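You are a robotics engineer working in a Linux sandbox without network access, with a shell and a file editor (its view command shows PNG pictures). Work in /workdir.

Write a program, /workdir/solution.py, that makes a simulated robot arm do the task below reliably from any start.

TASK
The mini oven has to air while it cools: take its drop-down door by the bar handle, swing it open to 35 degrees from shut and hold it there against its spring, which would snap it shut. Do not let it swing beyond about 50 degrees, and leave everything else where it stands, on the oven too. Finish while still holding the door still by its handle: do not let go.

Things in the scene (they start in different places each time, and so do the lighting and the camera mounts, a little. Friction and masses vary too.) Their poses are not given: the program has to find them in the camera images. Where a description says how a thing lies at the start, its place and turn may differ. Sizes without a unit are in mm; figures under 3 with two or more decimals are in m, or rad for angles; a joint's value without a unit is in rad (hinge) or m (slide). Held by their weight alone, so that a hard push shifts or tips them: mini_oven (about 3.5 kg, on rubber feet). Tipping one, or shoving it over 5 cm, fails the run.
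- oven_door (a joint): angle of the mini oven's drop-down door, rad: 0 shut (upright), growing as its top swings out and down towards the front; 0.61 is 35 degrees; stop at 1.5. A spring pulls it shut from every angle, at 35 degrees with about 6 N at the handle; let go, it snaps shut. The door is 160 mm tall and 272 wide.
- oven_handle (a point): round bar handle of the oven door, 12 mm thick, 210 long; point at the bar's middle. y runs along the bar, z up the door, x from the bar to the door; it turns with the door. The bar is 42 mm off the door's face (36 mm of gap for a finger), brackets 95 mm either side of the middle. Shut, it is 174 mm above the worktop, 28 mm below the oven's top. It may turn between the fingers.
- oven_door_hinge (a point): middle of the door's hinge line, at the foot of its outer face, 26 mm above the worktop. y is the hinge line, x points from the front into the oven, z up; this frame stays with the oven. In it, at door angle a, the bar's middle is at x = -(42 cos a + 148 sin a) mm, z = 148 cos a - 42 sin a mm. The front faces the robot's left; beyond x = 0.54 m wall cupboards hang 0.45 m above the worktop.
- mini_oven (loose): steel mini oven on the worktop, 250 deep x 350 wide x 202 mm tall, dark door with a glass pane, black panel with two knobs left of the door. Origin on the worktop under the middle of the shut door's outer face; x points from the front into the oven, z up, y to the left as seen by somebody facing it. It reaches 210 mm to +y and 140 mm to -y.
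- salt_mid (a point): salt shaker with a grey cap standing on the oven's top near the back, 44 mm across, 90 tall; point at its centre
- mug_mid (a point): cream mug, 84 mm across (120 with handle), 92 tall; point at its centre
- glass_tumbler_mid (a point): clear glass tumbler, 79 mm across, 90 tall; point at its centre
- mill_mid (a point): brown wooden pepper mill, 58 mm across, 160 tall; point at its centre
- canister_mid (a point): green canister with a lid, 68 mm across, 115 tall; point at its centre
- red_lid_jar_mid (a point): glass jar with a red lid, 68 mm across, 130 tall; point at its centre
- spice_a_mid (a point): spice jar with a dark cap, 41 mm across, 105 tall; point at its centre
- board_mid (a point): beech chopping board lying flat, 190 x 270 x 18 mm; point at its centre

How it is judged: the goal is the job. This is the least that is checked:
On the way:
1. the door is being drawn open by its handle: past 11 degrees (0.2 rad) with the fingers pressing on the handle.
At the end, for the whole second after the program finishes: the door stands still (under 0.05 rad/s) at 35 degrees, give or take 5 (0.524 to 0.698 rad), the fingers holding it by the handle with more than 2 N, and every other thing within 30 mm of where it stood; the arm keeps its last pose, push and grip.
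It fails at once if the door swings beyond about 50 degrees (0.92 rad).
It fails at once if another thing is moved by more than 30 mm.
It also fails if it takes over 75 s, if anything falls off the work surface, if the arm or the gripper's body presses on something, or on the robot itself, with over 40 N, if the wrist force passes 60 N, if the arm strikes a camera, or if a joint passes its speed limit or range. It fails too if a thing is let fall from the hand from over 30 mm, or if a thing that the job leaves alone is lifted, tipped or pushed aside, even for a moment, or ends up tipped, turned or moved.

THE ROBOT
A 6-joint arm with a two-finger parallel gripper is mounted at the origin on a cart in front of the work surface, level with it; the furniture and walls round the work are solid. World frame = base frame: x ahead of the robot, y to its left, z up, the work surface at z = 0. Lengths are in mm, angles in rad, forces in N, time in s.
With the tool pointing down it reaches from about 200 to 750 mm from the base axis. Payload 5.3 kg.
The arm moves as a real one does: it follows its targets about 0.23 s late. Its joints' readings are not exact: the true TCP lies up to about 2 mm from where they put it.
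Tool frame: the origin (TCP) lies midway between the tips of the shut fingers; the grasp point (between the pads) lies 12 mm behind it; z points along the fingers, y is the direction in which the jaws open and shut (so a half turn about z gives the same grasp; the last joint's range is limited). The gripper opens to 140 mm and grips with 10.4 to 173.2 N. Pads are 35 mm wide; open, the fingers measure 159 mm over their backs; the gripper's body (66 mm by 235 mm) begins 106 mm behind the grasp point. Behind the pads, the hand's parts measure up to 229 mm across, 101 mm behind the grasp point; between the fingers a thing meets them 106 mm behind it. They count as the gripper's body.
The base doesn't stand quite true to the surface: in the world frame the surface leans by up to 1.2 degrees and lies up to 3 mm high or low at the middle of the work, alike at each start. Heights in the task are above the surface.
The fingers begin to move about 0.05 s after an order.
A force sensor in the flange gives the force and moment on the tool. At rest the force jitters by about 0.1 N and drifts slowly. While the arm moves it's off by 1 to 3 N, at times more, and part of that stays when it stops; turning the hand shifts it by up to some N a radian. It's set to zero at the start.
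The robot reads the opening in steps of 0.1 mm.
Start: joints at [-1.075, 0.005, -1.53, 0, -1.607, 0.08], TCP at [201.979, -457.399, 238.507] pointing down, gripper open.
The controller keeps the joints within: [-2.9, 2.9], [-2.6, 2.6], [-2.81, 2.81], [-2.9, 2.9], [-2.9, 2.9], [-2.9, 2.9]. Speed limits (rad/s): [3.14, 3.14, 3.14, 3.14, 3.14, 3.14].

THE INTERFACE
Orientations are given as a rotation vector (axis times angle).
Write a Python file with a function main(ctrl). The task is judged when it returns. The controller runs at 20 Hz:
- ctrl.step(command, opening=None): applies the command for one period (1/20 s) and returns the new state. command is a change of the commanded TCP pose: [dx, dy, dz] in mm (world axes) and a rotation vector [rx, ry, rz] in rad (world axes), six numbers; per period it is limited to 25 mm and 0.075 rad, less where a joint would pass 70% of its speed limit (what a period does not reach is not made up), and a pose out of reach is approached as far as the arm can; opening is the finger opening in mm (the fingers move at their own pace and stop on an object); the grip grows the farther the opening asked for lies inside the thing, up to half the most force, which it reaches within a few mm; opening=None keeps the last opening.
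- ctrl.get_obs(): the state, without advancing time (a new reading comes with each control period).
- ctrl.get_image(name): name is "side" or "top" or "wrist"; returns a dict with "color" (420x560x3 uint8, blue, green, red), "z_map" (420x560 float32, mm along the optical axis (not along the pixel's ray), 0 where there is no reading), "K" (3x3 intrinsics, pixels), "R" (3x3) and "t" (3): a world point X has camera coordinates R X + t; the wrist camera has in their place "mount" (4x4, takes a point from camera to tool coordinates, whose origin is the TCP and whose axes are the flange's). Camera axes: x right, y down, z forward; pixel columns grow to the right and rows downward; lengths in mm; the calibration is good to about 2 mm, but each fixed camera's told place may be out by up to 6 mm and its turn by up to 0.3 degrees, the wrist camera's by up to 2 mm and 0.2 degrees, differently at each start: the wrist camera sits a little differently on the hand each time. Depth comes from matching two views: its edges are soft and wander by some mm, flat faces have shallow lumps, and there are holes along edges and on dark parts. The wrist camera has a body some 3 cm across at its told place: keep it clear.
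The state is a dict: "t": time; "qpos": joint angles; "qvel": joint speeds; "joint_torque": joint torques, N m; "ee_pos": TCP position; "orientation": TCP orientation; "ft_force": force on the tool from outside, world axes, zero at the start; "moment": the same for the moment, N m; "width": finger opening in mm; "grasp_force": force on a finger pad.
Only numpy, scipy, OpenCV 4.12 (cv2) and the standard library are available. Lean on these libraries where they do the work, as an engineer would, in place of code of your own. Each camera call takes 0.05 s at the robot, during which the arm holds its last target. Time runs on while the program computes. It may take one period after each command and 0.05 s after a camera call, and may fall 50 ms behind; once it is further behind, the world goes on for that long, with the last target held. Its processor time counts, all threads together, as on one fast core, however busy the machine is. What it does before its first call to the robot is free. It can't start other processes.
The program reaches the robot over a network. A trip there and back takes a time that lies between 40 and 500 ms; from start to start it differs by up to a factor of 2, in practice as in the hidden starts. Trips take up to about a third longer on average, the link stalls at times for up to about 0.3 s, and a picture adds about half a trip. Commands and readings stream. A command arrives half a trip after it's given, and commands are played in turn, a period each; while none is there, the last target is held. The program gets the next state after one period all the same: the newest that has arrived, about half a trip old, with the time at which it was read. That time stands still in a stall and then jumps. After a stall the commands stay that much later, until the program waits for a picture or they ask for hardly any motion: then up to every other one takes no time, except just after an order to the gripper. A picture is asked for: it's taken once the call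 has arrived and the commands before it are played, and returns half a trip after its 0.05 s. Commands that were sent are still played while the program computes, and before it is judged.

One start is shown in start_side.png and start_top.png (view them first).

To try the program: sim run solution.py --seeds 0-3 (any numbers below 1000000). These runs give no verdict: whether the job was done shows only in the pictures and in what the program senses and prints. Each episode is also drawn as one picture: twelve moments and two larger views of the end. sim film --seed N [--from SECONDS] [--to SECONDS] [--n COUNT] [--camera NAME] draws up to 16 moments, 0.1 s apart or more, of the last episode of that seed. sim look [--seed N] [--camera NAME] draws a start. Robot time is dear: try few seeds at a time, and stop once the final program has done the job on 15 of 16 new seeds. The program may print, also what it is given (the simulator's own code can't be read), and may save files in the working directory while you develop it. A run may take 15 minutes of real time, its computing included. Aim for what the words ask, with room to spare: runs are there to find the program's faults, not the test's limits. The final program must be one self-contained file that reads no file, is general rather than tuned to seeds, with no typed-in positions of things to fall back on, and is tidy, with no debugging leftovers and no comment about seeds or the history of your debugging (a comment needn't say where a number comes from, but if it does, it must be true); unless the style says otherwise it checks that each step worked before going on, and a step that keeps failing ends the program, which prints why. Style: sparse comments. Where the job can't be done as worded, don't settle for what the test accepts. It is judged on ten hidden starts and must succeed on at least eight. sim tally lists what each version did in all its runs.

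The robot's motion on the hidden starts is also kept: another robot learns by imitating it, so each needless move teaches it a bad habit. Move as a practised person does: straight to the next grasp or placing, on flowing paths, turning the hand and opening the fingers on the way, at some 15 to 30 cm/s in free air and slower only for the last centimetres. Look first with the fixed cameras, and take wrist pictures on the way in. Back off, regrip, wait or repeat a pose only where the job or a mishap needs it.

View /workdir/start_side.png

View /workdir/start_top.png

```bash
cd /workdir; ls -la; sim --help; sim run --help; sim look --help; sim film --help; python3 -V; nproc
```

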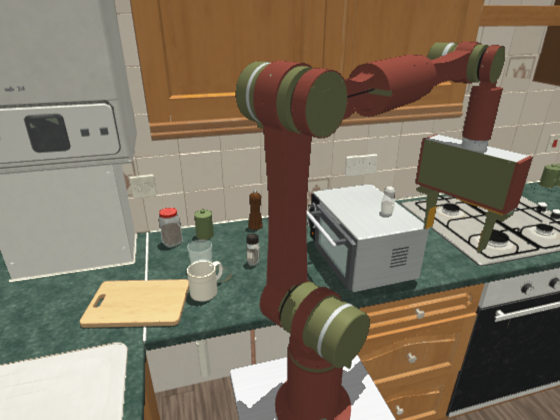

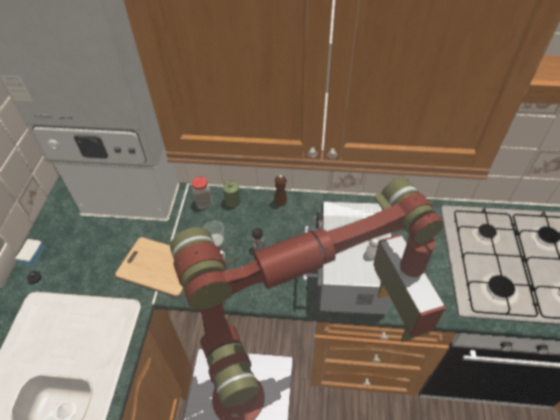

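```text
total 580
drwxr-xr-x  3 agent agent   4096 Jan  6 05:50 .
drwxr-xr-x 23 root  root    4096 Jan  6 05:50 ..
drwxr-xr-x  2 agent agent   4096 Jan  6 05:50 pics
-rw-r--r--  1 agent agent 288302 Jan  1  1970 start_side.png
-rw-r--r--  1 agent agent 287352 Jan  1  1970 start_top.png
usage: sim [-h] {run,look,film,tally} ...

positional arguments:
  {run,look,film,tally}

options:
  -h, --help            show this help message and exit
usage: sim run [-h] [--seeds SEEDS] [--film] program

positional arguments:
  program

options:
  -h, --help     show this help message and exit
  --seeds SEEDS
  --film
usage: sim look [-h] [--seed SEED] [--camera CAMERA]

options:
  -h, --help       show this help message and exit
  --seed SEED
  --camera CAMERA
usage: sim film [-h] [--seed SEED] [--from START] [--to STOP] [--n N]
                [--camera CAMERA]

options:
  -h, --help       show this help message and exit
  --seed SEED
  --from START
  --to STOP
  --n N
  --camera CAMERA
Python 3.13.15
4
```

```bash
cd /workdir; mkdir -p data; cat > cap.py <<'E'
import numpy as np, pickle, time, os
def main(ctrl):
    o=ctrl.get_obs(); print(o)
    d={'obs':o}
    for n in ('side','top','wrist'):
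        d[n]=ctrl.get_image(n); print(n, ctrl.get_obs()['t'], {k:v for k,v in d[n].items() if k not in('color','z_map')})
    k=len(os.listdir('/workdir/data'))
    pickle.dump(d,open(f'/workdir/data/c{k}.pkl','wb'))
E
sim run cap.py --seeds 0-3; ls data pics; for s in 4 5 6 7; do sim look --seed $s; done
```

```text
seed 0: ran (3.48 s)
  peaks (forces smoothed over 0.04 s; joint_speed as a share of its limit): {'wrist_N': 0.08, 'joint_speed': 0.0}
  printed:
    {'t': 0.0, 'qpos': array([-1.07481230e+00,  5.58595828e-03, -1.53020799e+00,  1.83908027e-04,
           -1.60670605e+00,  8.01465690e-02]), 'qvel': array([ 0.00106604, -0.00065924, -0.00217236, -0.00093963, -0.00175548,
           -0.00010484]), 'joint_torque': array([-4.57620815e-01, -2.80657328e+01,  2.84222190e+01, -1.75904941e+00,
            7.00016846e-02,  5.31860267e-03]), 'ee_pos': array([ 201.9211633 , -457.13851894,  238.05323679]), 'orientation': array([-2.63166355e+00,  1.71470572e+00,  1.11465553e-03]), 'ft_force': array([0., 0., 0.]), 'moment': array([-7.9998681e-05, -1.1256070e-03,  6.8089138e-04]), 'grasp_force': 0.0, 'width': 140.298}
    side 0.5 {'K': array([[394.98817439,   0.        , 281.66626026],
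           [  0.        , 394.98817439, 216.16855747],
           [  0.        ,   0.        ,   1.        ]]), 'R': array([[-0.29240371, -0.95561046, -0.0361763 ],
           [-0.41289695,  0.16028179, -0.89656336],
           [ 0.86256372, -0.24722137, -0.44143564]]), 't': array([ 81.48195601, 399.56055483, 865.33178226])}
    top 1.25 {'K': array([[465.41391926,   0.        , 277.42154351],
           [  0.        , 465.41391926, 214.00572458],
           [  0.        ,   0.        ,   1.        ]]), 'R': array([[ 0.12442054, -0.99215132, -0.01246121],
           [-0.77143919, -0.0888286 , -0.63007226],
           [ 0.62402011,  0.088007  , -0.77643652]]), 't': array([-147.68583941,  564.81145368, 1445.81650949])}
    wrist 1.9667 {'K': array([[378.77035791,   0.        , 277.32258872],
           [  0.        , 378.77035791, 201.41493729],
           [  0.        ,   0.        ,   1.        ]]), 'mount': array([[ 3.32551908e-04, -9.56178187e-01, -2.92785186e-01,
             9.73990319e+01],
           [ 9.99999928e-01,  3.70839110e-04, -7.52646800e-05,
             1.75029917e+01],
           [ 1.80542643e-04, -2.92785140e-01,  9.56178241e-01,
            -2.07896306e+02],
           [ 0.00000000e+00,  0.00000000e+00,  0.00000000e+00,
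             1.00000000e+00]])}
seed 1: ran (3.99 s)
  peaks (forces smoothed over 0.04 s; joint_speed as a share of its limit): {'wrist_N': 0.08, 'joint_speed': 0.0}
  printed:
    {'t': 0.0, 'qpos': array([-1.07478737e+00,  5.60880610e-03, -1.53024276e+00,  1.59092203e-04,
           -1.60669901e+00,  8.02125121e-02]), 'qvel': array([-0.0003658 ,  0.00035012, -0.00186697, -0.00016405,  0.0022289 ,
            0.00170182]), 'joint_torque': array([-4.54702574e-01, -2.80833794e+01,  2.84288795e+01, -1.75705091e+00,
            8.48723946e-02,  1.24674966e-02]), 'ee_pos': array([ 201.9176571, -457.1282951,  238.0259682]), 'orientation': array([-2.63162567e+00,  1.71475958e+00,  1.20308246e-03]), 'ft_force': array([0., 0., 0.]), 'moment': array([0.01304643, 0.00869712, 0.00491604]), 'grasp_force': 0.0, 'width': 140.298}
    side 0.5917 {'K': array([[394.98817439,   0.        , 281.66626026],
           [  0.        , 394.98817439, 216.16855747],
           [  0.        ,   0.        ,   1.        ]]), 'R': array([[-0.30353248, -0.95247498, -0.02567956],
           [-0.43710273,  0.16314155, -0.88449197],
           [ 0.84664588, -0.25724743, -0.46584817]]), 't': array([ 77.02149247, 404.01095427, 874.22763298])}
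    top 1.5583 {'K': array([[465.41391926,   0.        , 277.42154351],
           [  0.        , 465.41391926, 214.00572458],
           [  0.        ,   0.        ,   1.        ]]), 'R': array([[ 0.10079624, -0.99440191, -0.03170111],
           [-0.78489913, -0.05989945, -0.6167215 ],
           [ 0.61137016,  0.08704538, -0.78654283]]), 't': array([-141.04722605,  541.87024642, 1452.2244143 ])}
    wrist 2.35 {'K': array([[378.77035791,   0.        , 277.32258872],
           [  0.        , 378.77035791, 201.41493729],
           [  0.        ,   0.        ,   1.        ]]), 'mount': array([[ 3.32551908e-04, -9.56178187e-01, -2.92785186e-01,
             9.73990088e+01],
           [ 9.99999928e-01,  3.70839110e-04, -7.52646800e-05,
             1.75028981e+01],
           [ 1.80542643e-04, -2.92785140e-01,  9.56178241e-01,
            -2.07895611e+02],
           [ 0.00000000e+00,  0.00000000e+00,  0.00000000e+00,
             1.00000000e+00]])}
seed 2: ran (3.03 s)
  peaks (forces smoothed over 0.04 s; joint_speed as a share of its limit): {'wrist_N': 0.08, 'joint_speed': 0.0}
  printed:
    {'t': 0.0, 'qpos': array([-1.07475381e+00,  5.60965943e-03, -1.53022673e+00,  1.81583167e-04,
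           -1.60672613e+00,  8.02325132e-02]), 'qvel': array([-0.00062401, -0.00094264,  0.00121787,  0.00066919,  0.00122562,
           -0.00162734]), 'joint_torque': array([-4.57572472e-01, -2.80952416e+01,  2.84216931e+01, -1.75931768e+00,
            7.12227694e-02, -9.75795995e-03]), 'ee_pos': array([ 201.93909386, -457.1125303 ,  238.03227531]), 'orientation': array([-2.63161667e+00,  1.71472681e+00,  1.20274401e-03]), 'ft_force': array([0., 0., 0.]), 'moment': array([-0.00020028,  0.00189536,  0.00142928]), 'grasp_force': 0.0, 'width': 140.298}
    side 0.4 {'K': array([[394.98817439,   0.        , 281.66626026],
           [  0.        , 394.98817439, 216.16855747],
           [  0.        ,   0.        ,   1.        ]]), 'R': array([[-0.2725298 , -0.96123214, -0.04195576],
           [-0.41757872,  0.15745274, -0.89489477],
           [ 0.86680766, -0.22636566, -0.44430065]]), 't': array([104.690939  , 422.33183319, 853.66289435])}
    top 0.9667 {'K': array([[465.41391926,   0.        , 277.42154351],
           [  0.        , 465.41391926, 214.00572458],
           [  0.        ,   0.        ,   1.        ]]), 'R': array([[ 0.10352015, -0.99398871, -0.03563726],
           [-0.78032161, -0.05894579, -0.62259424],
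           [ 0.61675098,  0.09225958, -0.78173295]]), 't': array([-139.44191385,  559.26954886, 1480.4985766 ])}
    wrist 1.5417 {'K': array([[378.77035791,   0.        , 277.32258872],
           [  0.        , 378.77035791, 201.41493729],
           [  0.        ,   0.        ,   1.        ]]), 'mount': array([[ 3.32551908e-04, -9.56178187e-01, -2.92785186e-01,
             9.73998842e+01],
           [ 9.99999928e-01,  3.70839110e-04, -7.52646800e-05,
             1.75013545e+01],
           [ 1.80542643e-04, -2.92785140e-01,  9.56178241e-01,
            -2.07894086e+02],
           [ 0.00000000e+00,  0.00000000e+00,  0.00000000e+00,
             1.00000000e+00]])}
seed 3: ran (3.89 s)
  peaks (forces smoothed over 0.04 s; joint_speed as a share of its limit): {'wrist_N': 0.08, 'joint_speed': 0.0}
  printed:
    {'t': 0.0, 'qpos': array([-1.07477799e+00,  5.60517361e-03, -1.53025163e+00,  1.78749965e-04,
           -1.60666545e+00,  8.01993758e-02]), 'qvel': array([-0.000965  ,  0.00101966,  0.00012776,  0.00108135, -0.00043804,
           -0.0011411 ]), 'joint_torque': array([-4.68835697e-01, -2.81151713e+01,  2.84186614e+01, -1.74422003e+00,
            7.75730760e-02, -1.99412450e-03]), 'ee_pos': array([ 201.9345092 , -457.13191741,  238.02229168]), 'orientation': array([-2.63164244e+00,  1.71472701e+00,  1.14927095e-03]), 'ft_force': array([0., 0., 0.]), 'moment': array([-0.01027073,  0.00160868,  0.00782963]), 'grasp_force': 0.0, 'width': 140.298}
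    side 0.6167 {'K': array([[394.98817439,   0.        , 281.66626026],
           [  0.        , 394.98817439, 216.16855747],
           [  0.        ,   0.        ,   1.        ]]), 'R': array([[-0.24759473, -0.96880327,  0.01082006],
           [-0.4392598 ,  0.10229251, -0.89251726],
           [ 0.86356683, -0.22573539, -0.45088342]]), 't': array([ 71.57383529, 408.45916533, 874.55523574])}
    top 1.4333 {'K': array([[465.41391926,   0.        , 277.42154351],
           [  0.        , 465.41391926, 214.00572458],
           [  0.        ,   0.        ,   1.        ]]), 'R': array([[ 0.12569924, -0.99184497, -0.02105347],
           [-0.78039102, -0.08575371, -0.6193837 ],
           [ 0.61252719,  0.09428599, -0.78480608]]), 't': array([-152.91787477,  556.74332333, 1470.40974754])}
    wrist 2.3167 {'K': array([[378.77035791,   0.        , 277.32258872],
           [  0.        , 378.77035791, 201.41493729],
           [  0.        ,   0.        ,   1.        ]]), 'mount': array([[ 3.32551908e-04, -9.56178187e-01, -2.92785186e-01,
             9.73993789e+01],
           [ 9.99999928e-01,  3.70839110e-04, -7.52646800e-05,
             1.75024286e+01],
           [ 1.80542643e-04, -2.92785140e-01,  9.56178241e-01,
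            -2.07895954e+02],
           [ 0.00000000e+00,  0.00000000e+00,  0.00000000e+00,
             1.00000000e+00]])}
4 run
data:
c0.pkl
c1.pkl
c2.pkl
c3.pkl

pics:
picture: /workdir/pics/look_1.png
picture: /workdir/pics/look_2.png
picture: /workdir/pics/look_3.png
picture: /workdir/pics/look_4.png
```

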